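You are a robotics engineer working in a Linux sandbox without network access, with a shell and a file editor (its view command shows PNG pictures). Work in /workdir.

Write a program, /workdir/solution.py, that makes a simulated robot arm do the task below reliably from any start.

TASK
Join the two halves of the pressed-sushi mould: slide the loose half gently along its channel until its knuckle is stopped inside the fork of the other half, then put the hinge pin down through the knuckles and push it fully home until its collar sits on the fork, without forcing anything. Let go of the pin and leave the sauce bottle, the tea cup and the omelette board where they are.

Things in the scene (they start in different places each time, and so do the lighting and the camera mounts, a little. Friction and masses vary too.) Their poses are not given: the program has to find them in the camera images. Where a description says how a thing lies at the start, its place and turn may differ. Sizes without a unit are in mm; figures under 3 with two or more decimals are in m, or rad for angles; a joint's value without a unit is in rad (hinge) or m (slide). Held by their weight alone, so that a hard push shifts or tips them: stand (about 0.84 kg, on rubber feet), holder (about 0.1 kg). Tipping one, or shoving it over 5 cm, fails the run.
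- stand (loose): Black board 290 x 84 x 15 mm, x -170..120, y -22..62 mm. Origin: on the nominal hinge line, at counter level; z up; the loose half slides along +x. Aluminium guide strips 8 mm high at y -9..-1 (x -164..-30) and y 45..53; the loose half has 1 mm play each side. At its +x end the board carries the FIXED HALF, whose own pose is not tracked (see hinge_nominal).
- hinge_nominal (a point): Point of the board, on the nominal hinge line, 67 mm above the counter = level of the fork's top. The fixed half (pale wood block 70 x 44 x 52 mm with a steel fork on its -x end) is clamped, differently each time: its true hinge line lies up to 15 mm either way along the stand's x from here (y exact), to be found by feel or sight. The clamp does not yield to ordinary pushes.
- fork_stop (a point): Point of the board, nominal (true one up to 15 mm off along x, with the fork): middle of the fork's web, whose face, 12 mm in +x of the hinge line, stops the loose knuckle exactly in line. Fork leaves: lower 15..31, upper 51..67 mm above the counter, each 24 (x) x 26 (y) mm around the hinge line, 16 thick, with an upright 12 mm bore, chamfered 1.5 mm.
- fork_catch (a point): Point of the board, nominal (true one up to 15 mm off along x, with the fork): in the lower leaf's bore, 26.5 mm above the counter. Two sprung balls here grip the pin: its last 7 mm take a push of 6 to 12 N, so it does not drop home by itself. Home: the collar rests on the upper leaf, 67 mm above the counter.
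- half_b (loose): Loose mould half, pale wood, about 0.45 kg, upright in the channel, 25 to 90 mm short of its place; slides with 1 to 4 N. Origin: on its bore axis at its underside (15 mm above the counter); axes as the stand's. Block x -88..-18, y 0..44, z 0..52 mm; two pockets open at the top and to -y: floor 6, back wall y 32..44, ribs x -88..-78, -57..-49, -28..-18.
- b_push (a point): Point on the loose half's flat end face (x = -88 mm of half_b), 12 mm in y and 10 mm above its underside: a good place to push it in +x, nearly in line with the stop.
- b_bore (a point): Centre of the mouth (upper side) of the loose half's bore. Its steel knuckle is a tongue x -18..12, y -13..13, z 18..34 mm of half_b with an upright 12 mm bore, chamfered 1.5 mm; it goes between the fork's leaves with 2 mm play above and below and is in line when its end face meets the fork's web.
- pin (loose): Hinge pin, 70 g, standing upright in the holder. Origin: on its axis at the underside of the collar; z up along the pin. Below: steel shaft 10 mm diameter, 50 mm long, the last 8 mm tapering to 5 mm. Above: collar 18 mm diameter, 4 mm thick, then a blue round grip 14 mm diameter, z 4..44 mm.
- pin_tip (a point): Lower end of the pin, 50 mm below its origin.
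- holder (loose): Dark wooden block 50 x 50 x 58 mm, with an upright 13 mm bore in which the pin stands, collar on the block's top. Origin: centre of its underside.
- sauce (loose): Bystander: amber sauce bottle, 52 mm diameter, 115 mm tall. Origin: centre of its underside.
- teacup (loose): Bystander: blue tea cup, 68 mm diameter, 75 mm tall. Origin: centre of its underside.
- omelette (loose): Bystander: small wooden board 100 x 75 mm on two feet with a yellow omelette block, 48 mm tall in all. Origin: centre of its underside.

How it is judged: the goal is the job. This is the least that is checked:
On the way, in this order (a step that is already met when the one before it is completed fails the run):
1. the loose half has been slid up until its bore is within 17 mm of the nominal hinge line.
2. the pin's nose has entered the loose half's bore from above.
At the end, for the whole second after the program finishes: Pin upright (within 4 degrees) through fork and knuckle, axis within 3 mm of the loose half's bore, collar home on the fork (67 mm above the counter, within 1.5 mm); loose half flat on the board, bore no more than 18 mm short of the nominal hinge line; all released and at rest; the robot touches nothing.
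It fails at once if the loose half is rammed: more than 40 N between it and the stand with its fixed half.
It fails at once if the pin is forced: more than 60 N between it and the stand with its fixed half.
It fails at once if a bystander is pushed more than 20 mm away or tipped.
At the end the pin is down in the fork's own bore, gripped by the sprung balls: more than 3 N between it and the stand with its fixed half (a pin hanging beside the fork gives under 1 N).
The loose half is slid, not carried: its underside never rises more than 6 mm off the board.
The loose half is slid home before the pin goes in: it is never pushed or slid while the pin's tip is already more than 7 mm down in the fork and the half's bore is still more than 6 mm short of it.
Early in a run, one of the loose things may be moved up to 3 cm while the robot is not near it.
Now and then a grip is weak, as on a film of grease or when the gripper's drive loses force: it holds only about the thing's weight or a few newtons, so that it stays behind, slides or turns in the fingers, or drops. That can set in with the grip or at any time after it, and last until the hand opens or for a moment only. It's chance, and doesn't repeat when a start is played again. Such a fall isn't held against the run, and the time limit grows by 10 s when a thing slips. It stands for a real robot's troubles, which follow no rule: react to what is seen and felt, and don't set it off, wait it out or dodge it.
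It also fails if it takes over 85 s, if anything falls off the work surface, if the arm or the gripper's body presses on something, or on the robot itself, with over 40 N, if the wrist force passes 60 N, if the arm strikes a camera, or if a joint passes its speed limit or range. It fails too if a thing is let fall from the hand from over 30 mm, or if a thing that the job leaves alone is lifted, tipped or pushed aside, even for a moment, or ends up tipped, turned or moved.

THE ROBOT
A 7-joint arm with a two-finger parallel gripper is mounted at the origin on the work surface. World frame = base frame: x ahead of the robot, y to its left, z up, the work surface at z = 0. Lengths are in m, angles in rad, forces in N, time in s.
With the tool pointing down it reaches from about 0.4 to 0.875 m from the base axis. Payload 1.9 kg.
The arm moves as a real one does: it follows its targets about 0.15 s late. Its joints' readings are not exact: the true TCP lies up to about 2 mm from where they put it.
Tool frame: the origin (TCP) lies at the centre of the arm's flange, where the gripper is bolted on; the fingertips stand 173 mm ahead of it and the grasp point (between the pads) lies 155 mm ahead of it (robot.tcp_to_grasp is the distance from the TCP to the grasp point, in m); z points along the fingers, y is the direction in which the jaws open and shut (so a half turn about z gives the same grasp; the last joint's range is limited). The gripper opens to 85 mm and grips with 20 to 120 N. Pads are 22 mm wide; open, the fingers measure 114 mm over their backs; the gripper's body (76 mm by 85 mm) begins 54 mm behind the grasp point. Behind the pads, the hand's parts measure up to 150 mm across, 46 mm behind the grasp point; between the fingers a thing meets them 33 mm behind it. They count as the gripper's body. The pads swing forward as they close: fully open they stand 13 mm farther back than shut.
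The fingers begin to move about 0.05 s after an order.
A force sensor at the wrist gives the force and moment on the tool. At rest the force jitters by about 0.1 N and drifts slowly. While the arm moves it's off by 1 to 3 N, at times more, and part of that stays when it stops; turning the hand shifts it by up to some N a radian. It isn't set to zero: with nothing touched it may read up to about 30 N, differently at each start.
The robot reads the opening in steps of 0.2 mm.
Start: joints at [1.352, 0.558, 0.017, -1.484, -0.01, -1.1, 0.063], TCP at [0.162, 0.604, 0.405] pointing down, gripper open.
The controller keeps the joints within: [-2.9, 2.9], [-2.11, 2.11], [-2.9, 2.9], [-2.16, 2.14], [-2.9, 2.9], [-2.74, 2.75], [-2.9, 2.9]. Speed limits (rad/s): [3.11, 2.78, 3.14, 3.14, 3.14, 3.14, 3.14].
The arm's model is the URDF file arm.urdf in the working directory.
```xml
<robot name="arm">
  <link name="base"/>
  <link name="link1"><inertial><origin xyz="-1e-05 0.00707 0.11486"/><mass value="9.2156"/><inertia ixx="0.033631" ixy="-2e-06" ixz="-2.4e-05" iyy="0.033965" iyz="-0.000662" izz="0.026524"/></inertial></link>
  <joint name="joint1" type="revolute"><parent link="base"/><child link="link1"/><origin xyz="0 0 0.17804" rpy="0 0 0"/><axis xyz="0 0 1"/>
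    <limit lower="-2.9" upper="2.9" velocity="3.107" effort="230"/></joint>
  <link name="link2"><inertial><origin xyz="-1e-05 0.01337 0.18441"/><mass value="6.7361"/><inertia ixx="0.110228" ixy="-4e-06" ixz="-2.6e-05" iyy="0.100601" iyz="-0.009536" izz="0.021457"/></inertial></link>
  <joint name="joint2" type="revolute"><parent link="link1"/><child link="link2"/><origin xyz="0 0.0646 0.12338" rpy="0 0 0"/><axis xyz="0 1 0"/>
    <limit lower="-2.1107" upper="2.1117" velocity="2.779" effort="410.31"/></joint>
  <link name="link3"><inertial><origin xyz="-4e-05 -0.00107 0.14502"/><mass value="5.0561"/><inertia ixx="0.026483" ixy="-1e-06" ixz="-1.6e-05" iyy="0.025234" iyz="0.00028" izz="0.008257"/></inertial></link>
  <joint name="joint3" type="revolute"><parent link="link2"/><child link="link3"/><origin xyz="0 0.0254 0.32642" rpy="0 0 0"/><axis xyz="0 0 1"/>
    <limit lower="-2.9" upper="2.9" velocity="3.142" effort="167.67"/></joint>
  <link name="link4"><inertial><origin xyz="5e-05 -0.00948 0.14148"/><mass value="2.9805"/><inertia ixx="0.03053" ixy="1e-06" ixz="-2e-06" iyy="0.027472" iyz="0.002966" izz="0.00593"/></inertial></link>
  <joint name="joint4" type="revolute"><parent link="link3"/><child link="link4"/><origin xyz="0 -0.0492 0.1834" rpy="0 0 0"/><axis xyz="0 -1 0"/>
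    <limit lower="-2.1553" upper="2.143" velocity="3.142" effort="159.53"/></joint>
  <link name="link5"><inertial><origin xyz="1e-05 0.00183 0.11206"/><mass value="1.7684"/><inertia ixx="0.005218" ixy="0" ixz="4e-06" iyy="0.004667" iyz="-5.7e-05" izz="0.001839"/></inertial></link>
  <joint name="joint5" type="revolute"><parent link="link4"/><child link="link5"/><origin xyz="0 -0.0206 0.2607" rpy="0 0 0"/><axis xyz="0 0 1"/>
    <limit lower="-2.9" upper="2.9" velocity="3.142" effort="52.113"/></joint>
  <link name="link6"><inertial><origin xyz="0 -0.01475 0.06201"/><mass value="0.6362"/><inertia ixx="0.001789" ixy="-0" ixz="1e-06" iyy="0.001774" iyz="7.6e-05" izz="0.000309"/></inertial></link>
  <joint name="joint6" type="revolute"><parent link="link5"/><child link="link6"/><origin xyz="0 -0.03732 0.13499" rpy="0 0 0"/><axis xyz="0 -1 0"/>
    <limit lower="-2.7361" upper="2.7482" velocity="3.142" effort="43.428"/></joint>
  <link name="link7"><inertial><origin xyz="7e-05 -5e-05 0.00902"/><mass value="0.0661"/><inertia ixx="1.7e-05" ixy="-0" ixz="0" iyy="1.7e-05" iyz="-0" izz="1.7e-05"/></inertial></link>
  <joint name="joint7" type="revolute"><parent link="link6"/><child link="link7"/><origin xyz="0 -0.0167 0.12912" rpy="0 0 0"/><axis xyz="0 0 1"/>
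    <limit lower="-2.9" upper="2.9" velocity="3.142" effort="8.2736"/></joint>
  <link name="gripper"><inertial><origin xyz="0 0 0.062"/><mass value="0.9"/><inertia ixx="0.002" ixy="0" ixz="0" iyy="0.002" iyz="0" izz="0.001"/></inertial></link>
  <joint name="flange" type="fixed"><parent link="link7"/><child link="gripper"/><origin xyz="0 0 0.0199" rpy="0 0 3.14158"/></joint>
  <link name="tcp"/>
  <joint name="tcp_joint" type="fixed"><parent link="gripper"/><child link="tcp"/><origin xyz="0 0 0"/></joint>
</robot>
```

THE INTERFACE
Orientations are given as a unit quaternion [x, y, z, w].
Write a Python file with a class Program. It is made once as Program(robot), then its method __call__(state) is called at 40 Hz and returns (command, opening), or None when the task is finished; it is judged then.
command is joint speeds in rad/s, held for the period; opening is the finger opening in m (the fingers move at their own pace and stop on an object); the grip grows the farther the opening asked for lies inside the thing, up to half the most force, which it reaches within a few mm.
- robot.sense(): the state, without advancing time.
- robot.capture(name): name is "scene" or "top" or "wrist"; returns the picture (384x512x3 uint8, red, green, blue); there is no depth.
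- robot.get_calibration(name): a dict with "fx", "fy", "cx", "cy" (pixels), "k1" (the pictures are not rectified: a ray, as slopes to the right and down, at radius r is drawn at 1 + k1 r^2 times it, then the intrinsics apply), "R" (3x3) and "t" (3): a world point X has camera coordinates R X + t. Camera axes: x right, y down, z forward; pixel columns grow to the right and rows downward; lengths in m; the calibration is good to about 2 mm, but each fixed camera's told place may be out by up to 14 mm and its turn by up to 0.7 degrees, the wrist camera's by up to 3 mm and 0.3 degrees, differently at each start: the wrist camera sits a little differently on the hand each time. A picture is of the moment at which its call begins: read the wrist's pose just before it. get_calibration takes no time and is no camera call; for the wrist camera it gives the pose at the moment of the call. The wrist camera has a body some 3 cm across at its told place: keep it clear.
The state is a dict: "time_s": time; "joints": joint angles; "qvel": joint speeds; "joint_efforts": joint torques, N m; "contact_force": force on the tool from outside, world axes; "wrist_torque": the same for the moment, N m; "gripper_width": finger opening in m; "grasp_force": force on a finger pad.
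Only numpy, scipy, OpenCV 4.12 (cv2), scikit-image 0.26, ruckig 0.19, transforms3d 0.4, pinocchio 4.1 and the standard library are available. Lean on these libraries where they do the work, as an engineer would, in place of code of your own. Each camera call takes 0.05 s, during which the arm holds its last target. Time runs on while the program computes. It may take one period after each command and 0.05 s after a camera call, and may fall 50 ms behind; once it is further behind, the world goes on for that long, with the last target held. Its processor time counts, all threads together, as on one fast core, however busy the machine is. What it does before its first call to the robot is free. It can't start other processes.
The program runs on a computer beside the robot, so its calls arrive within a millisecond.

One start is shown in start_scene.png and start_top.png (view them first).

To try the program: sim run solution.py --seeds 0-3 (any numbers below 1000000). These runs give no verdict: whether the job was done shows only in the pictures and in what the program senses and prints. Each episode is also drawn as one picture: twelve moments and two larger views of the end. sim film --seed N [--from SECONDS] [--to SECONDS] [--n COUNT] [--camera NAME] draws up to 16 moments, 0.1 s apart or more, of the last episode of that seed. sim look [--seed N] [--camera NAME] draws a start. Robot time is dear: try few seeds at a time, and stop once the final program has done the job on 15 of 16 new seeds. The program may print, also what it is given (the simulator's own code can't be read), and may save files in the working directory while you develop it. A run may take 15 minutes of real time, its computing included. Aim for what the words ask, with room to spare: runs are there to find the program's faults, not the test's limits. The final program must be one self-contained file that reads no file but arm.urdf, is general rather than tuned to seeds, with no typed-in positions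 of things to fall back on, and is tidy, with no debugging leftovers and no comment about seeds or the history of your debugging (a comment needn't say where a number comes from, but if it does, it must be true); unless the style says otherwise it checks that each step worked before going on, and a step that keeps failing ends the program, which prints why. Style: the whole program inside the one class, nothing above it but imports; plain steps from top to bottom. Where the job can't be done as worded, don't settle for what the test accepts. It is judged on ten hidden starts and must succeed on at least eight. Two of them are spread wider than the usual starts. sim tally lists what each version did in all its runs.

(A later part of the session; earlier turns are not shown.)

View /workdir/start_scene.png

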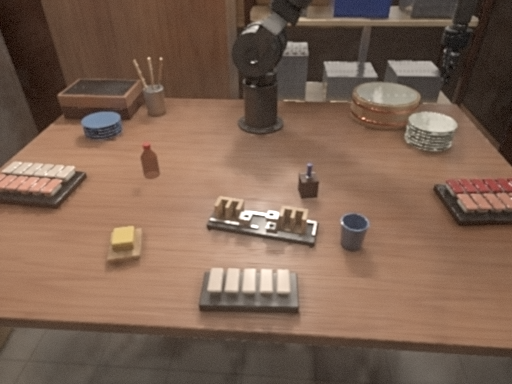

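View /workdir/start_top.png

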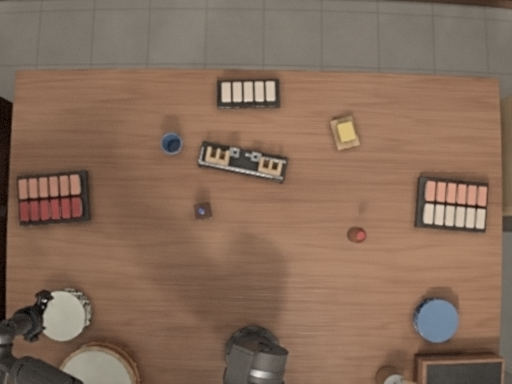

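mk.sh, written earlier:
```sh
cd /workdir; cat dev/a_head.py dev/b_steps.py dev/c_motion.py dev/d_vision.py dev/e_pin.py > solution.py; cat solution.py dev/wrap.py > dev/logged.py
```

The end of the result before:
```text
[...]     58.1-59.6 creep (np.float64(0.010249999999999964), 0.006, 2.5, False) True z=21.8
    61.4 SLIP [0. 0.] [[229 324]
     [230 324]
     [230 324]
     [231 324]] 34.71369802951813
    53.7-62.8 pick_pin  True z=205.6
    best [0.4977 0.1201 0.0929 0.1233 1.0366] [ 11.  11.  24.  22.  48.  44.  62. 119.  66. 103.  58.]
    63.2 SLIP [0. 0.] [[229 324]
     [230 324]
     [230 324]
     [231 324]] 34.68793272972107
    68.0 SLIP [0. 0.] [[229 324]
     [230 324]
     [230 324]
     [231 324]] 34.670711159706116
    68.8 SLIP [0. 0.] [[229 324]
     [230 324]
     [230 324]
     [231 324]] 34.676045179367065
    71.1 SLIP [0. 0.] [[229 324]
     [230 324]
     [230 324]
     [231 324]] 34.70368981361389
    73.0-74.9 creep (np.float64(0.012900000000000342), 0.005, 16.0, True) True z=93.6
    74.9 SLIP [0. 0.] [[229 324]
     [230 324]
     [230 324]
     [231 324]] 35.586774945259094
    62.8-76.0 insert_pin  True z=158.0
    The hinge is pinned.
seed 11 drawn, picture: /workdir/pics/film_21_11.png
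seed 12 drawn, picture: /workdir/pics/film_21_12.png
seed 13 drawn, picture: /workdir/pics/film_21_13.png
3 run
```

```bash
cd /workdir; PYTHONPATH=dev python3 - <<'E'
from sub import sub
sub('dev/b_steps.py',"        yield from self.wait(0.2)\n        if standing:","        yield from self.wait(0.2)\n        unloaded = self.force()[2]\n        if standing:",
"self.lift_pin())","self.lift_pin(self.force(3)[2] - unloaded))","def lift_pin(self):","def lift_pin(self, preload):","0.025, 0.03, 20)","0.025, 0.03, max(preload, 0) + 12)",
'''            if not (yield from self.lower(pose[2], 0.025, 6)):
''','''            blocked = ((yield from self.lower(0.078, 0.012, 6))
                       or (yield from self.lower(pose[2], 0.02, 6)))
            if not blocked:
''','''                if self.fit_mould(views, calibrate=True):
''','''                if self.fit_mould(views, calibrate=True) and abs(self.mount_error[:3]).max() < 0.007:
''','''                self.mould[4:] = 0                  # a knuckle inside the fork cannot be matched
                if not self.fit_mould([view]):
                    raise''','''                raise''')
sub('dev/c_motion.py',"zero = np.mean(self.forces, axis=0)","zero = self.force()","np.mean(self.forces[-3:], axis=0)","self.force(3)",
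"    def holding","    def force(self, readings=8):\n        return np.mean(self.forces[-readings:], axis=0)\n\n    def holding")
sub('dev/d_vision.py','''            loose, bore, _ = self.match(view, self.KNUCKLE_LOOK,
                                        np.r_[hinge[:2], 0.049] - 0.07 * along, (0.06, 0.006), [way], 1)
''','''            loose, bore, _ = self.match(view, self.LOOSE_LOOK, hinge - 0.063 * along,
                                        (0.066, 0.005), [way], 1)
''')
s=open('dev/a_head.py').read();a=s.index("    KNUCKLE_LOOK");b=s.index("    BOARD_LOOK")
s=s[:a]+'''    LOOSE_LOOK = [(-88, 0, -12, 40, -60, -110), (-88, -18, 0, 44, 30, 0), (-78, -57, 0, 32, -20, 0),
                  (-49, -28, 0, 32, -20, 0), (-18, 0, -12, 13, 20, -110)]
'''+s[b:];open('dev/a_head.py','w').write(s)
sub('dev/wrap.py',"<40: print('%.1f SLIP'%s.state['time_s'],r,s.grasped_rows,","<25: print('%.1f SLIP'%s.state['time_s'],r,")
E
sh dev/mk.sh; cat > dev/t6.py <<'E'
import pickle,sys,glob,numpy as np,cv2,pinocchio
exec(open('solution.py').read())
np.set_printoptions(precision=3,suppress=True,linewidth=200)
class R:
    tcp_to_grasp=.1547
    def sense(s): return dict(joints=np.array([1.352, 0.558, 0.017, -1.484, -0.01, -1.1, 0.063]),gripper_width=0,grasp_force=0)
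rng=np.random.default_rng(0)
for f in sorted(glob.glob('dev/run_*.pkl')):
    D=pickle.load(open(f,'rb'))
    if '527443' in f: continue
    V=[dict(v,hand=pinocchio.SE3(v['hand']),image=v['image'].astype(np.float32)) for v in D['views']]
    P=Program(R());P.mount_error=D['mount'];m=D['mould']
    hov=[i for i,v in enumerate(V) if i>7 and np.linalg.norm(v['hand'].translation-np.r_[m[:2],.213])<.005][:1]
    out=[]
    for i in [1,8 if 's3' in f else 5]+hov:
        good=0;wrong=0
        for k in range(5):
            P.mould=m.copy();mid=P.on_part(0,P.BOARD_MIDDLE)+np.r_[rng.uniform(-.05,.05,2),0]
            P.mould=P.rough_mould(V[i],mid,m[2]+rng.uniform(-.2,.2));ok=P.fit_mould([V[i]]);right=np.linalg.norm(P.mould[:2]-m[:2])<.004 and abs(P.mould[4]-(V[3]['mould'][4] if i==1 else 0))<.003
            good+=ok and right;wrong+=ok and not right
        out.append((int(good),int(wrong)))
    print(f,out)
top=V[0]
n=0
for i in range(48):
    P.overview=dict(top,image=cv2.imread(f'dev/top/{i}.png')[...,::-1].astype(np.float32));s=P.holder_spots();print(i,s[0][:2].round(2),end='; ')
print()
for z in (.054,.084,.17,.215,.38):
    P=Program(R());list(P.move([.55,0,.2,0,0]));ok=[r for r in np.arange(.3,.95,.01) if P.reachable(np.array([r,0,z,0,0]))];print(z,ok[0],ok[-1])
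for r in (.37,.5,.75): ok=[y for y in np.arange(-4,4,.1) if P.reachable(np.array([r,0,.17,y,0]))];print(r,ok[0],ok[-1])
E
python3 dev/t6.py
```

```text
dev/run_2463.pkl [(5, 0), (5, 0), (5, 0)]
dev/run_3130.pkl [(5, 0), (5, 0), (5, 0)]
dev/run_5212.pkl [(0, 5), (5, 0), (5, 0)]
dev/run_5217.pkl [(5, 0), (5, 0), (5, 0)]
dev/run_6053.pkl [(5, 0), (5, 0), (5, 0)]
dev/run_6297.pkl [(5, 0), (5, 0), (5, 0)]
dev/run_778.pkl [(5, 0), (5, 0), (5, 0)]
dev/run_8176.pkl [(5, 0), (5, 0), (5, 0)]
dev/run_8765.pkl [(1, 0), (5, 0), (5, 0)]
dev/run_9552.pkl [(5, 0), (5, 0), (0, 0)]
dev/run_9694.pkl [(5, 0), (5, 0), (5, 0)]
dev/run_9890.pkl [(5, 0), (5, 0), (5, 0)]
dev/run_s3.pkl [(5, 0), (5, 0)]
0 [0.51 0.41]; 1 [ 0.42 -0.28]; 2 [0.49 0.35]; 3 [0.72 0.25]; 4 [ 0.49 -0.27]; 5 [ 0.42 -0.23]; 6 [ 0.36 -0.22]; 7 [ 0.39 -0.23]; 8 [ 0.57 -0.4 ]; 9 [0.58 0.23]; 10 [0.43 0.32]; 11 [0.38 0.35]; 12 [0.74 0.34]; 13 [0.71 0.27]; 14 [0.53 0.33]; 15 [0.36 0.23]; 16 [0.55 0.41]; 17 [0.74 0.26]; 18 [ 0.36 -0.38]; 19 [ 0.57 -0.18]; 20 [ 0.37 -0.22]; 21 [0.38 0.36]; 22 [0.49 0.17]; 23 [ 0.45 -0.27]; 24 [ 0.41 -0.36]; 25 [0.49 0.18]; 26 [0.38 0.29]; 27 [ 0.49 -0.36]; 28 [0.34 0.4 ]; 29 [ 0.42 -0.41]; 30 [0.57 0.2 ]; 31 [0.44 0.3 ]; 32 [ 0.44 -0.38]; 33 [0.79 0.25]; 34 [0.33 0.28]; 35 [0.37 0.35]; 36 [ 0.39 -0.31]; 37 [0.48 0.32]; 38 [0.68 0.31]; 39 [0.42 0.35]; 40 [ 0.44 -0.28]; 41 [0.48 0.39]; 42 [0.7  0.32]; 43 [0.39 0.28]; 44 [ 0.57 -0.33]; 45 [ 0.38 -0.29]; 46 [0.33 0.32]; 47 [0.35 0.38]; 
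0.054 0.37000000000000005 0.9100000000000006
0.084 0.37000000000000005 0.9000000000000006
0.17 0.36000000000000004 0.8900000000000006
0.215 0.34 0.8800000000000006
0.38 0.3 0.8200000000000005
0.37 -3.1999999999999993 2.4000000000000057
0.5 -3.1999999999999993 2.4000000000000057
0.75 -3.099999999999999 2.5000000000000053
```

```bash
cd /workdir; PYTHONPATH=dev python3 - <<'E'
from sub import sub
sub('dev/e_pin.py','''        score = np.minimum.reduce([block - grip, (counter - grip) / 2, 2 * block,
''','''        no_cup_near = minimum_filter(ring(warmth, 0, 26), 45)
        score = np.minimum.reduce([block - grip, (counter - grip) / 2, 2 * no_cup_near,
''')
sub('dev/a_head.py',"median_filter\n","median_filter, minimum_filter\n")
s=open('dev/a_head.py').read();a=s.index("    LOOSE_LOOK");b=s.index("    BOARD_LOOK");open('dev/a_head.py','w').write(s[:a]+s[b:])
s=open('dev/d_vision.py').read();a=s.index("    def rough_mould");b=s.index("    def part_edges")
s=s[:a]+'''    def search_mould(self, view, middle, yaw):
        """Finds the mould near a rough place and yaw, either way round; returns whether it did."""
        guesses = []
        for way in (yaw, yaw - np.copysign(np.pi, yaw)):
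            near = np.r_[middle[:2], self.FORK_TOP] - self.turn(way) @ self.BOARD_MIDDLE
            fixed, hinge, way = self.match(view, self.FIXED_LOOK, near, (0.08, 0.07),
                                           way + np.radians(np.arange(-16, 17, 2)), 2)
            board, origin, way = self.match(view, self.BOARD_LOOK, np.r_[hinge[:2], 0.015],
                                            (0.018, 0.002), way + np.radians(np.arange(-3, 3.1, 0.5)), 1)
            board_x = (origin - hinge) @ self.turn(way)[:, 0]
            guesses.append((fixed + board, np.r_[hinge[:2], way, board_x, 0, 0, 0]))
        self.mould = max(guesses, key=lambda guess: guess[0])[1]
        self.fit_mould([view], parts=(self.BOARD, self.FIXED))

        def edges_met(loose_x):
            self.mould[4] = loose_x
            points, _, _, expected = self.mould_edges(view, self.LOOSE, 1)
            return len(points) / (expected + 20)

        self.mould[4] = max(np.arange(0, -0.125, -0.001), key=edges_met)
        return self.fit_mould([view])

'''+s[b:]
open('dev/d_vision.py','w').write(s)
sub('dev/d_vision.py',"def fit_mould(self, views, calibrate=False)","def fit_mould(self, views, parts=(BOARD, FIXED, LOOSE), calibrate=False)","for view in views for part in range(3)]","for view in views for part in parts]",
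"misses(values)], (-1, 3))","misses(values)], (len(views), -1))","for pair in pairs], (-1, 3))","for pair in pairs], hits.shape)","most edges of both halves","most edges of the halves")
sub('dev/a_head.py',"[(-190, 140, -20, -10, 0, 0), (-170, 120, -20, -10, -60, -110)]","[(-190, 140, -32, -10, 0, 0), (-170, 120, -22, -10, -60, -110)]")
sub('dev/b_steps.py','''            self.mould = self.rough_mould(view, middle, yaw)
            if self.fit_mould([view]):
''','''            if self.search_mould(view, middle, yaw):
''','''        if not self.fit_mould([view]):
            self.mould = self.rough_mould(view, middle, yaw)
            if not self.fit_mould([view]):
                raise''','''        if not (self.fit_mould([view]) or self.search_mould(view, middle, yaw)):
            raise''')
sub('dev/t6.py',"P.mould=P.rough_mould(V[i],mid,m[2]+rng.uniform(-.2,.2));ok=P.fit_mould([V[i]])","ok=P.search_mould(V[i],mid,m[2]+rng.uniform(-.2,.2))",
"    print(f,out)\n","""    fa=[]
    for d in (-.031,-.029,-.02,-.01,.01,.02,.029,.031):
        P.mould=V[4]['mould'].copy();P.fit_mould([V[4]]);x=P.mould[4];P.mould[4]+=d;P.fit_mould([V[4]]);fa.append(P.dbg[0][0][2] if abs(P.mould[4]-x)>.002 else 0)
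    print(f,out,fa)
""")
E
sh dev/mk.sh; time python3 dev/t6.py | head -14
```

```text
dev/run_2463.pkl [(5, 0), (5, 0), (5, 0)] [0.37, 0.39, 0.43, 0.45, 0.5, 0.62, 0.5, 0.49]
dev/run_3130.pkl [(5, 0), (5, 0), (5, 0)] [0.28, 0.3, 0.36, 0.4, 0.48, 0.45, 0.38, 0.33]
dev/run_5212.pkl [(5, 0), (5, 0), (5, 0)] [0.38, 0.37, 0.46, 0.57, 0.62, 0.48, 0.39, 0.35]
dev/run_5217.pkl [(5, 0), (5, 0), (5, 0)] [0.38, 0.39, 0.39, 0.46, 0.49, 0.4, 0.45, 0.35]
dev/run_6053.pkl [(5, 0), (5, 0), (5, 0)] [0.28, 0.36, 0.39, 0.51, 0.53, 0.49, 0.42, 0.4]
dev/run_6297.pkl [(5, 0), (5, 0), (5, 0)] [0.31, 0.31, 0.35, 0.47, 0.5, 0.44, 0.42, 0.41]
dev/run_778.pkl [(5, 0), (5, 0), (5, 0)] [0.43, 0.4, 0.38, 0.47, 0.47, 0.41, 0.38, 0.29]
dev/run_8176.pkl [(5, 0), (5, 0), (5, 0)] [0.36, 0.36, 0.35, 0.41, 0.5, 0.43, 0.43, 0.4]
dev/run_8765.pkl [(5, 0), (5, 0), (5, 0)] [0.33, 0.33, 0.39, 0.48, 0.52, 0.38, 0.32, 0.32]
dev/run_9552.pkl [(5, 0), (5, 0), (5, 0)] [0.37, 0.36, 0.42, 0.61, 0.54, 0.46, 0.53, 0.52]
dev/run_9694.pkl [(5, 0), (5, 0), (5, 0)] [0.28, 0.3, 0.37, 0.5, 0.49, 0.55, 0.5, 0.4]
dev/run_9890.pkl [(5, 0), (5, 0), (5, 0)] [0.39, 0.4, 0.46, 0.53, 0.58, 0.62, 0.51, 0.51]
dev/run_s3.pkl [(5, 0), (5, 0)] [0.31, 0.3, 0.37, 0.51, 0.56, 0.45, 0.38, 0.37]
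0 [0.51 0.41]; 1 [ 0.42 -0.28]; 2 [0.49 0.35]; 3 [0.53 0.54]; 4 [ 0.49 -0.27]; 5 [ 0.42 -0.23]; 6 [ 0.36 -0.22]; 7 [ 0.39 -0.23]; 8 [ 0.57 -0.4 ]; 9 [0.58 0.23]; 10 [0.43 0.32]; 11 [0.38 0.35]; 12 [0.51 0.38]; 13 [0.35 0.41]; 14 [0.53 0.33]; 15 [0.36 0.23]; 16 [0.55 0.41]; 17 [0.61 0.15]; 18 [ 0.36 -0.38]; 19 [ 0.57 -0.18]; 20 [ 0.37 -0.22]; 21 [0.38 0.36]; 22 [0.49 0.17]; 23 [ 0.45 -0.27]; 24 [ 0.41 -0.36]; 25 [0.49 0.18]; 26 [0.38 0.29]; 27 [ 0.49 -0.36]; 28 [0.34 0.4 ]; 29 [ 0.42 -0.41]; 30 [0.57 0.2 ]; 31 [0.44 0.3 ]; 32 [ 0.44 -0.38]; 33 [ 0.56 -0.27]; 34 [0.33 0.28]; 35 [0.37 0.35]; 36 [ 0.39 -0.31]; 37 [0.48 0.32]; 38 [ 0.52 -0.3 ]; 39 [0.42 0.35]; 40 [ 0.44 -0.28]; 41 [0.48 0.39]; 42 [ 0.43 -0.35]; 43 [0.39 0.28]; 44 [ 0.57 -0.33]; 45 [ 0.38 -0.29]; 46 [0.33 0.32]; 47 [0.35 0.38]; 

real	1m37.308s
user	1m37.422s
sys	0m0.258s
```

```bash
cd /workdir; PYTHONPATH=dev python3 - <<'E'
from sub import sub
s=open('dev/d_vision.py').read();a=s.index("        hits = np.reshape")
s=s[:a]+'''        hits = np.reshape([(abs(miss) < 1).sum() for miss in misses(values)], (len(views), -1))
        expected = np.reshape([pair[-1] for pair in pairs], hits.shape)
        return (hits.sum(0) / np.maximum(expected.sum(0), 60))[self.FIXED:].min()

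'''
open('dev/d_vision.py','w').write(s)
sub('dev/d_vision.py',"Returns whether, in every picture, most edges of the halves lie where the fit puts them.","Returns the match: the share of the worse half's edges that lie where the fit puts them.","returns whether it did.","returns the match.")
s=open('dev/b_steps.py').read()
a=s.index("            if self.search_mould(view, middle, yaw):");b=s.index("            print(\"The mould was not")
s=s[:a]+'''            if self.search_mould(view, middle, yaw) > self.GOOD_MATCH:
                if (yield from self.calibrate_camera(view)):
                    self.overview_error = self.on_part(self.BOARD, self.BOARD_MIDDLE) - middle
                    return
'''+s[b:]
s=s.replace('"""Finds the mould; views at three turns of the hand also calibrate the wrist camera."""','"""Finds the stand in the top picture, then measures the mould with the wrist camera."""')
s=s.replace("    def slide_half_home",'''    def calibrate_camera(self, first_view):
        """Fits the wrist camera's mount to views of the mould at three turns of the hand.

        Returns whether the fit is good and the stand has not moved since the first view.
        """
        views = []
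        for yaw in (self.bearing(self.mould) - 1, self.bearing(self.mould) + 1, self.facing()):
            views.append((yield from self.look_at_mould(yaw)))
        self.fit_mould(views, calibrate=True)
        hinge = self.mould[:2].copy()
        return all(self.refit_mould(view) and np.linalg.norm(self.mould[:2] - hinge) < 0.002
                   for view in (first_view, views[-1]))

    def slide_half_home''')
a=s.index("    def refit_mould");b=s.index("    def look_at_mould")
s=s[:a]+'''    def refit_mould(self, view):
        """Updates the mould from one picture, even if it has moved; returns whether it was seen."""
        before = self.mould.copy()
        middle = self.on_part(self.BOARD, self.BOARD_MIDDLE)
        nearby = self.fit_mould([view]), self.mould
        afresh = self.search_mould(view, middle, before[2]), self.mould
        match, mould = max(nearby, afresh, key=lambda fit: fit[0])
        self.mould = mould if match > self.GOOD_MATCH else before
        return match > self.GOOD_MATCH

'''+s[b:]
open('dev/b_steps.py','w').write(s)
sub('dev/b_steps.py','''            self.refit_mould((yield from self.look_at_mould(self.facing())))
''','''            for swing in (0, 0.4, -0.4):
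                if self.refit_mould((yield from self.look_at_mould(self.facing() + swing))):
                    break
            else:
                raise self.Failed("the mould is no longer seen")
''')
sub('dev/a_head.py',"    BOARD_MIDDLE =","    GOOD_MATCH = 0.6\n    BOARD_MIDDLE =")
sub('dev/e_pin.py',"        spots = []\n        for _ in range(2):","        score[self.near_stand(grid + self.overview_error)] = -1\n        spots = []\n        for _ in range(3):",
'''        local = (grid - self.on_part(self.BOARD, self.BOARD_MIDDLE)) @ self.turn(self.mould[2])
        known = ((abs(local[..., :2]) < [0.165, 0.062]).all(2)
                 | (np.linalg.norm(grid[..., :2] - self.holder, axis=2) < 0.055))
''','''        known = self.near_stand(grid) | (np.linalg.norm(grid[..., :2] - self.holder, axis=2) < 0.055)
''',"    def obstacles",'''    def near_stand(self, points):
        local = (points - self.on_part(self.BOARD, self.BOARD_MIDDLE)) @ self.turn(self.mould[2])
        return (abs(local[..., :2]) < [0.165, 0.062]).all(-1)

    def obstacles''')
s=open('dev/wrap.py').read();a=s.index("    def fit_mould");b=s.index("    def dump")
s=s[:a]+'''    def refit_mould(s,v):
        ok=super().refit_mould(v);m=s.mould.copy();q=s.fit_mould([v]);s.mould=m;print('%.1f fit'%s.state['time_s'],ok,'%.2f'%q,np.round(s.mould*1000,1),np.round(s.mount_error[:3]*1000,1));return ok
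'''+s[b:];open('dev/wrap.py','w').write(s)
E
sh dev/mk.sh; sim run dev/logged.py --seeds 23,25,27,44; cat solution.py
```

```text
seed 23: ran (39.93 s, 2.96 s of it while the program computed)
  peaks (forces smoothed over 0.04 s; joint_speed as a share of its limit): {'wrist_N': 20.55, 'joint_speed': 0.64}
  printed:
    tag 8929
    7.7 fit True 0.86 [ 583.4   -9.4 1343.3   -4.6  -50.1    0.1    3.6] [-0.3  1.9 -1.4]
    7.7 fit True 0.90 [ 583.5   -9.3 1344.4   -4.1  -50.3    0.1   -0.3] [-0.3  1.9 -1.4]
    15.5-16.3 creep (0.0045, 0.004, 2.0) True z=54.3
    18.7 fit True 0.91 [ 583.4   -9.3 1344.    -4.2   -0.3    0.3    5.6] [-0.3  1.9 -1.4]
    18.7-22.6 find_pin  (array([ 0.4582, -0.2514,  0.058 ]), array([-0., -0.,  1.])) z=170.2
    22.6-27.6 pick_pin  True z=204.6
    29.1 fit True 0.95 [ 583.    -9.8 1339.8   -5.2   -0.5    0.2   10.6] [-0.3  1.9 -1.4]
    34.7-36.7 creep (np.float64(0.012900000000000342), 0.005, 16.0, True) True z=93.6
    27.6-37.8 insert_pin  True z=156.8
    The hinge is pinned.
seed 25: ran (40.45 s, 2.88 s of it while the program computed)
  peaks (forces smoothed over 0.04 s; joint_speed as a share of its limit): {'wrist_N': 22.72, 'joint_speed': 0.65}
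  printed:
    tag 3888
    7.7 fit True 0.86 [ 433.4 -132.  1498.9   15.7  -53.8   -0.2    0.3] [-3.4  2.2  0.4]
    7.7 fit True 0.84 [ 433.3 -132.2 1501.1   16.1  -53.8    0.    -0.9] [-3.4  2.2  0.4]
    15.7-16.6 creep (0.0045, 0.004, 2.0) True z=54.1
    19.1 fit True 0.82 [ 433.3 -132.2 1500.3   16.4   -0.5    0.6   -0.3] [-3.4  2.2  0.4]
    19.1-23.1 find_pin  (array([0.4944, 0.1752, 0.058 ]), array([0., 0., 1.])) z=170.7
    23.1-28.0 pick_pin  True z=204.8
    29.7 fit True 0.92 [ 433.3 -132.7 1498.1   15.    -0.4    0.3    4.5] [-3.4  2.2  0.4]
    35.3-37.2 creep (np.float64(0.012900000000000342), 0.005, 16.0, True) True z=93.7
    28.0-38.3 insert_pin  True z=153.3
    The hinge is pinned.
seed 27: ran (40.93 s, 2.8 s of it while the program computed)
  peaks (forces smoothed over 0.04 s; joint_speed as a share of its limit): {'wrist_N': 19.43, 'joint_speed': 0.64}
  printed:
    tag 2713
    7.7 fit True 0.83 [ 669.2  -39.5 1471.5  -12.   -60.8    0.2  -12.5] [1.1 0.1 1.2]
    7.7 fit True 0.84 [ 669.2  -39.4 1473.2  -11.8  -60.7   -0.3   -3. ] [1.1 0.1 1.2]
    15.9-16.8 creep (0.0045, 0.004, 2.0) True z=54.4
    19.3 fit True 0.85 [ 669.3  -39.4 1471.9  -11.8   -0.     0.1    0.7] [1.1 0.1 1.2]
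    19.3-23.3 find_pin  (array([ 0.4878, -0.36  ,  0.058 ]), array([-0., -0.,  1.])) z=170.9
    23.3-28.3 pick_pin  True z=205.7
    30.0 fit True 0.91 [ 669.3  -40.2 1469.9  -14.3   -0.     0.     4.9] [1.1 0.1 1.2]
    35.6-37.7 creep (np.float64(0.012900000000000314), 0.005, 16.0, True) True z=93.7
    28.3-38.8 insert_pin  True z=158.3
    The hinge is pinned.
seed 44: ran (39.38 s, 2.76 s of it while the program computed)
  peaks (forces smoothed over 0.04 s; joint_speed as a share of its limit): {'wrist_N': 19.45, 'joint_speed': 0.64}
  printed:
    tag 5391
    7.7 fit True 0.89 [ 500.3  -71.2 1857.5    9.6  -35.5   -0.1    0.5] [-2.8  2.4 -1. ]
    7.7 fit True 0.82 [ 500.2  -71.1 1857.9   10.4  -35.5   -0.1    1.4] [-2.8  2.4 -1. ]
    18.4 fit True 0.86 [ 500.4  -71.1 1857.3   10.4   -0.5   -0.1   -0.8] [-2.8  2.4 -1. ]
    18.4-22.1 find_pin  (array([ 0.5695, -0.3238,  0.058 ]), array([ 0., -0.,  1.])) z=170.0
    22.1-27.1 pick_pin  True z=206.0
    28.6 fit True 0.93 [ 500.4  -71.6 1855.2    9.2   -0.8    0.1    1.8] [-2.8  2.4 -1. ]
    34.2-36.1 creep (np.float64(0.012900000000000328), 0.005, 16.0, True) True z=94.0
    27.1-37.2 insert_pin  True z=154.9
    The hinge is pinned.
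seed 23 drawn, picture: /workdir/pics/film_25_23.png
seed 25 drawn, picture: /workdir/pics/film_25_25.png
seed 27 drawn, picture: /workdir/pics/film_25_27.png
seed 44 drawn, picture: /workdir/pics/film_25_44.png
4 run
import cv2
import numpy as np
import pinocchio
from scipy.ndimage import binary_closing, binary_dilation, label, median_filter, minimum_filter
from scipy.optimize import least_squares


class Program:
    """Slides the loose mould half into the fork, then pins the hinge.

    Steps are generators that yield one command per period. A hand pose is
    [x, y, z, yaw, tilt]: the grasp point, the turn about the vertical and the tilt about the
    jaw axis. Lengths are in m, except in the tables of shapes, which are in mm.
    """

    PERIOD = 0.025
    ELBOW = -0.7                # joint 3 stays here, which lets the hand work close to the base
    JOINT_SPEED = 2.1
    TRAVEL_Z = 0.21             # a pin in the hand clears the bottle
    TALLEST = 0.115
    FORK_TOP = 0.067
    HOLDER_TOP = 0.058
    SHAFT = 0.050
    PIN_TOP = 0.044             # this and the next two: up the pin from the collar's underside
    GRIP_MIDDLE = 0.024
    GRIP_AT = 0.026
    HOME_FORCE = 16.0           # more than the sprung balls can resist
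    GOOD_MATCH = 0.6
    BOARD_MIDDLE = np.array([-0.025, 0.02, 0.0])
    UP = np.array([0.0, 0.0, 1.0])
    CIRCLE = np.array([(np.cos(a), np.sin(a)) for a in np.radians(np.arange(0, 360, 15))])

    # Balls (x, y, z, radius) about the grasp point: fingers, linkage, body, camera, wrist.
    HAND_BALLS = np.array([
        (0, 14, 8, 11), (0, -14, 8, 11), (0, 17, -16, 15), (0, -17, -16, 15),
        (0, 38, -48, 24), (0, -38, -48, 24), (0, 0, -92, 45), (0, 0, -150, 45),
        (77, 0, -124, 24), (0, 0, -220, 50), (0, 0, -304, 90)]) / 1000

    # Boxes (x0, x1, y0, y1, z0, z1) of the board, the fixed half and the loose half.
    BOARD, FIXED, LOOSE = range(3)
    BOXES = (
        [(-170, 120, -22, 62, 2, 15), (-164, -30, -9, -1, 15, 23), (-164, 114, 45, 53, 15, 23)],
        [(-12, 18, -13, 13, 51, 67), (18, 88, 32, 44, 15, 67), (18, 28, 0, 32, 15, 67),
         (49, 57, 0, 32, 15, 67), (78, 88, 0, 32, 15, 67)],
        [(-18, 12, -13, 13, 33, 49), (-88, -18, 32, 44, 15, 67), (-28, -18, 0, 32, 15, 67),
         (-57, -49, 0, 32, 15, 67), (-88, -78, 0, 32, 15, 67)])

    # Patches (x0, x1, y0, y1, brightness, warmth) seen from above; the first is the surround.
    STAND_LOOK = [(-190, 140, -42, 82, 0, 0), (-170, 120, -22, 62, -60, -90),
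                  (-164, 114, 45, 53, 60, -90), (-164, -30, -9, -1, 30, -90),
                  (18, 88, 0, 44, 20, 0), (-145, -75, 0, 44, 20, 0), (-12, 18, -13, 13, 20, -90)]
    FIXED_LOOK = [(-16, 88, -18, 44, -60, -110), (18, 88, 0, 44, 30, 0), (28, 49, 0, 32, -20, 0),
                  (57, 78, 0, 32, -20, 0), (-12, 18, -13, 13, 50, -110), (-5, 5, -5, 5, -60, -110)]
    BOARD_LOOK = [(-190, 140, -32, -10, 0, 0), (-170, 120, -22, -10, -60, -110)]

    class Failed(Exception):
        """A step that cannot be completed."""

    def __init__(self, robot):
        cv2.setNumThreads(1)
        self.robot = robot
        self.model = pinocchio.buildModelFromUrdf("arm.urdf")
        self.data = self.model.createData()
        self.tcp = self.model.getFrameId("tcp")
        self.state = robot.sense()
        self.joints = np.array(self.state["joints"])    # as commanded
        hand = self.hand()
        self.pose = np.r_[hand.translation, np.arctan2(*hand.rotation[1::-1, 0]), 0.0]
        self.parking = self.pose                        # out of the top camera's way
        self.trim = np.zeros(3)                         # added to poses against joint friction
        self.opening = 0.085
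        self.forces = []                                # the latest wrist readings
        self.mount_error = np.zeros(6)                  # wrist camera's shift and turn
        # Hinge x, y; stand yaw; then from the hinge: board x; loose half x, y, yaw.
        self.mould = np.zeros(7)
        self.overview = None                            # top picture with the arm out of the way
        self.overview_error = np.zeros(3)
        self.holder = None
        self.pin_last_at = None
        self.grasped = None                             # the pin in the hand's frame when gripped
        self.grasped_rows = None                        # and its rows in the wrist picture then
        self.steps = self.run()

    def __call__(self, state):
        self.state = state
        self.forces = self.forces[-7:] + [np.array(state["contact_force"])]
        try:
            return next(self.steps, None)
        except self.Failed as reason:
            print(f"Giving up: {reason}")
            return None

    # ---- The job ----

    def run(self):
        yield from self.locate_mould()
        yield from self.slide_half_home()
        spots = self.holder_spots()
        for _ in range(6):
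            origin, axis = yield from self.find_pin(spots)
            if axis[2] > 0.95 and np.linalg.norm(origin[:2] - self.mould[:2]) < 0.008:
                seated = yield from self.press_pin(origin)
            elif (yield from self.pick_pin(origin, axis)):
                seated = yield from self.insert_pin()
            else:
                seated = False
            if seated and (yield from self.hinge_looks_pinned()):
                print("The hinge is pinned.")
                return
            print("The pin is not home yet; looking for it again.")
            spots = [self.pin_last_at]
        raise self.Failed("the pin could not be brought home")

    def locate_mould(self):
        """Finds the stand in the top picture, then measures the mould with the wrist camera."""
        for _ in range(3):
            self.overview = self.picture("top")
            _, origin, yaw = self.match(self.overview, self.STAND_LOOK, np.array([0.55, 0, 0.04]),
                                        (0.42, 0.42), np.radians(np.arange(0, 180, 6)), 5)
            middle = origin + self.turn(yaw) @ self.BOARD_MIDDLE
            self.mould[:3] = *origin[:2], yaw
            view = yield from self.look_at(middle, self.facing(), self.TRAVEL_Z)
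            if self.search_mould(view, middle, yaw) > self.GOOD_MATCH:
                if (yield from self.calibrate_camera(view)):
                    self.overview_error = self.on_part(self.BOARD, self.BOARD_MIDDLE) - middle
                    return
            print("The mould was not seen clearly or has moved; looking again.")
            self.mount_error = np.zeros(6)
            yield from self.move(self.parking)
        raise self.Failed("the mould was not found")

    def calibrate_camera(self, first_view):
        """Fits the wrist camera's mount to views of the mould at three turns of the hand.

        Returns whether the fit is good and the stand has not moved since the first view.
        """
        views = []
        for yaw in (self.bearing(self.mould) - 1, self.bearing(self.mould) + 1, self.facing()):
            views.append((yield from self.look_at_mould(yaw)))
        self.fit_mould(views, calibrate=True)
        hinge = self.mould[:2].copy()
        return all(self.refit_mould(view) and np.linalg.norm(self.mould[:2] - hinge) < 0.002
                   for view in (first_view, views[-1]))

    def slide_half_home(self):
        """Pushes on the middle rib, a finger in each pocket, so the hand stays over the board."""
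        for stop_force in (2.0, 3.0, 5.0):
            along = self.turn(self.mould[2])[:, 0]
            pose = np.r_[self.on_part(self.LOOSE, [-0.053, 0.011, 0.054]), self.facing(), 0]
            self.opening = 0.014
            yield from self.move(self.above(pose, 0.14))
            yield from self.move(self.above(pose, 0.094))
            yield from self.wait(0.25)
            blocked = ((yield from self.lower(0.078, 0.012, 6))
                       or (yield from self.lower(pose[2], 0.02, 6)))
            if not blocked:
                self.opening, slack = 0.011, 0.0015
                yield from self.wait(0.3)
                if not (yield from self.creep(along, slack - self.mould[4] - 0.003, 0.025, 9)):
                    yield from self.wait(0.15)
                    yield from self.creep(along, 0.0045, 0.004, stop_force)
                yield from self.wait(0.2)
                reached = (self.hand().translation - pose[:3]) @ along - slack
                self.mould[4] = min(self.mould[4] + max(reached, 0), 0)
                self.opening = 0.015
                yield from self.wait(0.15)
                yield from self.creep(self.UP, 0.03, 0.05, 8)
            yield from self.move(self.above(self.pose, 0.14))
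            for swing in (0, 0.4, -0.4):
                if self.refit_mould((yield from self.look_at_mould(self.facing() + swing))):
                    break
            else:
                raise self.Failed("the mould is no longer seen")
            if self.mould[4] > -0.0013:
                return
            print("The loose half stopped short; pushing again.")
        raise self.Failed("the loose half does not slide home")

    def find_pin(self, spots):
        """The pin's origin and axis. Looks above the spots first, then all over from higher up."""
        self.opening = 0.036
        places = [(spot, self.TRAVEL_Z) for spot in spots] + [(spots[0], 0.38)]
        places += [(self.turn(bearing) @ [0.55, 0, 0], 0.38) for bearing in (0.7, 0.0, -0.7)]
        for place, height in places:
            view = yield from self.look_at(place, self.bearing(place), height)
            place = self.sight_grip(view, 0.07)
            if place is not None:
                pin = ((yield from self.measure_standing_pin(place))
                       or (yield from self.measure_fallen_pin(view)))
                if pin:
                    self.pin_last_at = pin[0]
                    return pin
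        raise self.Failed("the pin was not found")

    def look_from_both_sides(self, place, yaw, aside):
        """Two wrist pictures of the grip near place, or None unless it is seen in both."""
        views = []
        for side in (aside, -aside):
            views.append((yield from self.look_at(place + self.turn(yaw) @ [0, side, 0], yaw, 0.17)))
            if self.sight_grip(views[-1], place[2]) is None:
                return None
        return views

    def measure_standing_pin(self, place):
        """Origin and axis of the pin if it stands in the hinge or the holder, else None."""
        in_hinge = np.linalg.norm(place[:2] - self.mould[:2]) < 0.025
        if not (in_hinge or self.holder is None or np.linalg.norm(place[:2] - self.holder) < 0.03):
            return None
        views = yield from self.look_from_both_sides(place, self.bearing(place), 0.035)
        if views is None:
            return None
        origin, axis, _ = self.fit_pin(views, place)
        if origin[2] < (self.FORK_TOP if in_hinge else self.HOLDER_TOP) - 0.008:
            return None
        if not in_hinge:
            origin[2] = self.HOLDER_TOP
            self.holder = origin[:2]
        return origin, axis

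    def measure_fallen_pin(self, view):
        """Origin and axis of a fallen pin seen in view, from pictures on either side of it."""
        place = self.sight_grip(view, 0.02)
        if place is None:
            return None
        _, axis = self.fit_fallen_pin([view], place)
        yaw = self.outward(self.bearing(axis), place)
        views = yield from self.look_from_both_sides(place, yaw, 0.09)
< truncated lines 288-682 >
... (contrast[:, 1:-1] >= contrast[:, :-2]) & (contrast[:, 1:-1] > contrast[:, 2:])
        steps = steps[4:-4]
        merit = peak * contrast[:, 1:-1] * np.exp(-0.5 * (steps / reach) ** 2)
        return pixels + steps[merit.argmax(1), None] * normals, normals, merit.max(1) > 15

    @staticmethod
    def soften(miss, scale):
        """Residuals whose squares make a Cauchy loss, so that they can be stacked with priors."""
        return np.sign(miss) * scale * np.sqrt(np.log1p((miss / scale) ** 2))

    # ---- Seeing the mould ----

    def on_part(self, part, points, mould=None):
        """World position of points given in a part's frame, with z above the counter."""
        x, y, yaw, board_x, loose_x, loose_y, loose_yaw = self.mould if mould is None else mould
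        points = np.asarray(points, float)
        if part == self.BOARD:
            points = points + [board_x, 0, 0]
        if part == self.LOOSE:
            points = points @ self.turn(loose_yaw).T + [loose_x, loose_y, 0]
        return points @ self.turn(yaw).T + [x, y, 0]

    def search_mould(self, view, middle, yaw):
        """Finds the mould near a rough place and yaw, either way round; returns the match."""
        guesses = []
        for way in (yaw, yaw - np.copysign(np.pi, yaw)):
            near = np.r_[middle[:2], self.FORK_TOP] - self.turn(way) @ self.BOARD_MIDDLE
            fixed, hinge, way = self.match(view, self.FIXED_LOOK, near, (0.08, 0.07),
                                           way + np.radians(np.arange(-16, 17, 2)), 2)
            board, origin, way = self.match(view, self.BOARD_LOOK, np.r_[hinge[:2], 0.015],
                                            (0.018, 0.002), way + np.radians(np.arange(-3, 3.1, 0.5)), 1)
            board_x = (origin - hinge) @ self.turn(way)[:, 0]
            guesses.append((fixed + board, np.r_[hinge[:2], way, board_x, 0, 0, 0]))
        self.mould = max(guesses, key=lambda guess: guess[0])[1]
        self.fit_mould([view], parts=(self.BOARD, self.FIXED))

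        def edges_met(loose_x):
            self.mould[4] = loose_x
            points, _, _, expected = self.mould_edges(view, self.LOOSE, 1)
            return len(points) / (expected + 20)

        self.mould[4] = max(np.arange(0, -0.125, -0.001), key=edges_met)
        return self.fit_mould([view])

    def part_edges(self, part):
        """Rows (point, outward normal, height of the face below) along a part's top edges."""
        rows = []
        for x0, x1, y0, y1, z0, z1 in self.BOXES[part]:
            gap = 5 if part == self.BOARD else 2.5
            for x in np.arange(x0 + 2, x1 - 1, gap):
                rows += [(x, y0, z1, 0, -1, 0, z1 - z0), (x, y1, z1, 0, 1, 0, z1 - z0)]
            for y in np.arange(y0 + 2, y1 - 1, gap):
                rows += [(x0, y, z1, -1, 0, 0, z1 - z0), (x1, y, z1, 1, 0, 0, z1 - z0)]
        if part != self.BOARD:
            throat = self.BOXES[part][0][5] - 1.5
            rows += [(6 * cos, 6 * sin, throat, cos, sin, 0, 0) for cos, sin in self.CIRCLE]
        return np.array(rows) / 1000

    def hidden(self, points, eye):
        """Which points have a piece of the mould between them and the eye."""
        blocked = np.zeros(len(points), bool)
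        for part, boxes in enumerate(self.BOXES):
            origin = self.on_part(part, np.zeros(3))
            axes = (self.on_part(part, np.eye(3)) - origin).T
            start, ray = (points - origin) @ axes, (eye - points) @ axes + 1e-12
            for box in boxes:
                cross = (np.reshape(box, (3, 2)) / 1000 - start[..., None]) / ray[..., None]
                blocked |= np.maximum(cross.min(2).max(1), 0) < cross.max(2).min(1)
        return blocked

    def mould_edges(self, view, part, reach):
        """A part's visible edge points, the image edges near them, and how many were expected."""
        rows = self.part_edges(part)
        points, outward, face = rows[:, :3], rows[:, 3:6], rows[:, 6]
        up = self.UP
        pixels, beside, ahead, below = (
            self.project(view, self.on_part(part, points + shift))
            for shift in (0, outward, np.cross(up, outward), -face[:, None] * up))
        edges, normals, seen = self.nearest_edges(view, pixels, ahead, reach)
        # A side face seen as a thin sliver makes a double edge, which is left out.
        face_width = (((below - pixels) * normals).sum(1)
                      * np.sign(((beside - pixels) * normals).sum(1)))
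        clear = points + np.where(face[:, None] > 0, 0.5 * outward - 0.0001 * up, 0.002 * up)
        usable = (((face_width < 0.5) | (face_width > 4)) & self.in_sight(view, pixels)
                  & ~self.hidden(self.on_part(part, clear), view["eye"]))
        seen &= usable
        return points[seen], edges[seen], normals[seen], usable.sum()

    def fit_mould(self, views, parts=(BOARD, FIXED, LOOSE), calibrate=False):
        """Fits the mould, and if asked the camera mount, to the edges in wrist pictures.

        Returns the match: the share of the worse half's edges that lie where the fit puts them.
        """
        spread = np.array([0.05, 0.05, 0.2, 0.02, 0.05, 0.001, 0.02] + [0.002] * 3 + [0.002] * 3)
        free = 13 if calibrate else 7
        prior = np.r_[self.mould[:5], np.zeros(8)][:free]

        def misses(values):
            error = values[7:] if calibrate else None
            return [((self.project(view, self.on_part(part, points, values[:7]), error) - edges)
                     * normals).sum(1) for view, part, points, edges, normals, _ in pairs]

        def weighted(values):
            return np.r_[self.soften(np.concatenate(misses(values)), reach / 4),
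                         (values - prior) / spread[:free]]

        values = np.r_[self.mould, self.mount_error][:free]
        for reach in (8, 5, 3, 2):
            pairs = [(view, part, *self.mould_edges(view, part, reach))
                     for view in views for part in parts]
            values = least_squares(weighted, values, x_scale="jac", max_nfev=8, ftol=1e-3).x
            self.mould = values[:7]
            if calibrate:
                self.mount_error = values[7:]
        hits = np.reshape([(abs(miss) < 1).sum() for miss in misses(values)], (len(views), -1))
        expected = np.reshape([pair[-1] for pair in pairs], hits.shape)
        return (hits.sum(0) / np.maximum(expected.sum(0), 60))[self.FIXED:].min()

    # ---- Seeing the pin and the clutter ----

    def holder_spots(self):
        """Places in the overview that look like a blue dot on a dark block, likeliest first."""
        plan, grid = self.plan_view(self.overview, np.array([0.55, 0, 0.08]), (0.4, 0.6), 0.002)
        warmth = np.log((plan[..., 0] + 8) / (plan[..., 2] + 8))
        light = np.log(plan.mean(2) + 8)

        def ring(values, inner_mm, outer_mm):
            steps = np.arange(-outer_mm, outer_mm + 1, 2)
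            radius = np.hypot(*np.meshgrid(steps, steps))
            kernel = (radius >= inner_mm) & (radius <= outer_mm)
            return cv2.filter2D(values, -1, kernel / kernel.sum())

        grip, block, counter = (ring(warmth, *radii) for radii in ((0, 6), (14, 22), (44, 56)))
        no_cup_near = minimum_filter(ring(warmth, 0, 26), 45)
        score = np.minimum.reduce([block - grip, (counter - grip) / 2, 2 * no_cup_near,
                                   ring(light, 44, 56) - ring(light, 14, 22)])
        score[self.near_stand(grid + self.overview_error)] = -1
        spots = []
        for _ in range(3):
            spots.append(grid[np.unravel_index(score.argmax(), score.shape)])
            score[np.linalg.norm(grid - spots[-1], axis=2) < 0.08] = -1
        return spots

    def near_stand(self, points):
        local = (points - self.on_part(self.BOARD, self.BOARD_MIDDLE)) @ self.turn(self.mould[2])
        return (abs(local[..., :2]) < [0.165, 0.062]).all(-1)

    def obstacles(self):
        """Rows (x, y, height): mould, holder, and whatever else differs from the counter."""
        plan, grid = self.plan_view(self.overview, np.array([0.55, 0, 0.05]), (0.42, 0.7), 0.008)
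        tint = np.log((plan[..., ::2] + 8) / (plan[..., 1:2] + 8))
        tint -= median_filter(tint, (25, 25, 1))
        grid += self.overview_error
        known = self.near_stand(grid) | (np.linalg.norm(grid[..., :2] - self.holder, axis=2) < 0.055)
        others = grid[binary_dilation((np.linalg.norm(tint, axis=2) > 0.18) & ~known, iterations=2)]
        others[:, 2] = self.TALLEST
        holder = [[*point, self.HOLDER_TOP] for point in self.holder + 0.031 * self.CIRCLE]
        mould = [self.on_part(part, self.part_edges(part)[::3, :3]) for part in range(3)]
        return np.vstack([others[::2], holder, *mould])

    def grip_outline(self, view, distance):
        """Outline of the pin's grip, if one is seen about this far off. The cup is a greener blue."""
        red, green, blue = cv2.split(cv2.GaussianBlur(view["image"], (0, 0), 0.8))
        indigo = np.minimum.reduce([blue - red, blue - green, blue + red - 2 * green]) > 12
        pixel_mm2 = (1000 * distance / view["fx"]) ** 2
        for level in (0.08, 0.16):
            bluish = cv2.morphologyEx(np.uint8(blue - red > level * (blue + red + 40)),
                                      cv2.MORPH_CLOSE, np.ones((5, 5), np.uint8))
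            count, labels, stats, _ = cv2.connectedComponentsWithStats(bluish)
            area = stats[:, cv2.CC_STAT_AREA] * pixel_mm2
            indigo_area = np.bincount(labels[indigo], minlength=count) * pixel_mm2
            indigo_area[(area > 1500) | (indigo_area < 0.35 * area)] = 0
            if indigo_area.max() > 60:
                pixels = cv2.findNonZero(np.uint8(labels == indigo_area.argmax()))
                return cv2.convexHull(pixels)[:, 0].astype(float)
        return None

    def sight_grip(self, view, height):
        """Notes the grip's outline in view; returns its place, were it at this height, or None."""
        view["grip"] = self.grip_outline(view, view["eye"][2] - height)
        if view["grip"] is None:
            return None
        pixel = (view["grip"].min(0) + view["grip"].max(0)) / 2
        fit = least_squares(lambda xy: self.project(view, np.r_[xy, height]) - pixel, view["eye"][:2])
        return np.r_[fit.x, height]

    def grip_pixels(self, view, origin, axis):
        """Where the two rims of the grip of a pin at origin, along axis, would be seen."""
        side = np.cross(axis, view["eye"] - origin)
        side /= np.linalg.norm(side)
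        rim = origin + 0.007 * self.CIRCLE @ [side, np.cross(axis, side)]
        return self.project(view, np.vstack([rim + 0.004 * axis, rim + self.PIN_TOP * axis]))

    def fit_pin(self, views, middle, heading=0.0, slope=np.pi / 2, slack=1e-4):
        """The pin (origin, axis, cost) that fits the grip's outlines; upright unless given slack."""
        guess = np.r_[middle, heading, slope, 0]
        spread = np.array([0.05, 0.05, 0.05, slack, slack, 1])

        def pin(values):
            axis = self.turn(values[3]) @ [np.cos(values[4]), 0, np.sin(values[4])]
            return values[:3] - self.GRIP_MIDDLE * axis, axis

        def misses(values):
            blur = values[5]
            miss = [(self.grip_pixels(view, *pin(values)) @ self.CIRCLE.T).max(0) + blur
                    - (view["grip"] @ self.CIRCLE.T).max(0) for view in views]
            return np.r_[self.soften(np.concatenate(miss), 3), (values - guess) / spread]

        fit = least_squares(misses, guess, x_scale=spread, max_nfev=40)
        return *pin(fit.x), fit.cost

    def fit_fallen_pin(self, views, middle):
        """Origin and axis of a pin that may lie any way; the shaft shows which end is which."""
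        fits = [self.fit_pin(views, middle, heading, 0, 1) for heading in (0, 1, 2)]
        origin, axis, _ = min(fits, key=lambda fit: fit[2])
        side = 0.009 * np.cross(axis, self.UP) / np.linalg.norm(axis[:2])

        def shaft_contrast(pin):
            line = pin[0] - np.linspace(0.004, 0.042, 20)[:, None] * pin[1]
            contrast = 0
            for view in views:
                lines = np.array([line + share * side for share in (-1, -0.3, 0, 0.3, 1)])
                left, *shaft, right = self.sample(view, self.project(view, lines))
                contrast += np.median(np.minimum(np.linalg.norm(shaft - left, axis=2),
                                                 np.linalg.norm(shaft - right, axis=2)).mean(0))
            return contrast

        return max((origin, axis), (origin + 2 * self.GRIP_MIDDLE * axis, -axis), key=shaft_contrast)

    def grip_rows(self, view):
        """First and last picture row of the grip between the pads, or None if it is not there.

        The glossy grip mirrors its surroundings, so there is one pair for each of several levels
        of blueness; their spread shows how sure the reading is.
        """
        column = round(self.project(view, view["hand"].translation)[0])
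        red, green, blue = view["image"][:, column - 7:column + 8].mean(1).T
        rows = []
        for level in (0.01, 0.03, 0.05, 0.08):
            runs, _ = label(binary_closing(blue - green > level * (blue + green + 40), np.ones(15)))
            indigo = np.bincount(runs, weights=(runs > 0) * (blue + red - 2 * green))
            if indigo.max() > 200:
                first, last = np.flatnonzero(runs == indigo.argmax())[[0, -1]]
                fading = np.diff((blue - red)[last - 4:last + 9])
                rows.append((first, last - 4 + fading.argmin()))
        return np.array(rows) if rows else None

    def pin_in_hand(self, slide=0.0, turn=0.0):
        """The pin (origin, axis) in the hand's frame, had it slid and turned so since the grasp."""
        origin, axis = self.grasped
        turned = pinocchio.rpy.rpyToMatrix(0.0, turn, 0.0) @ axis
        pivot = origin + (self.GRIP_AT - slide / 2) * axis
        return pivot - (self.GRIP_AT + slide / 2) * turned, turned

    def measure_slip(self):
        """How far the pin has (slid, turned) in the fingers since the grasp; None if it is gone."""
        view = self.picture()
        rows = self.grip_rows(view)
        if rows is None or not self.holding():
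            return None
        least = rows.min(0) - self.grasped_rows.max(0) - [3, 0]
        most = rows.max(0) - self.grasped_rows.min(0) + [3, 0]
        if least[1] <= 2 and most[1] >= -2:
            return np.zeros(2)

        def rows_for(slip):
            origin, axis = self.pin_in_hand(*slip)
            pixels = self.grip_pixels(view, view["hand"].act(origin), view["hand"].rotation @ axis)
            return np.array([pixels[:, 1].min(), pixels[:, 1].max()])

        def misses(slip):
            change = rows_for(slip) - rows_for((0, 0))
            return np.r_[(change - np.clip(change, least, most)) * [0.5, 1], slip / spread]

        spread = np.array([0.02, 0.05])
        return least_squares(misses, np.zeros(2), x_scale=spread).x
```

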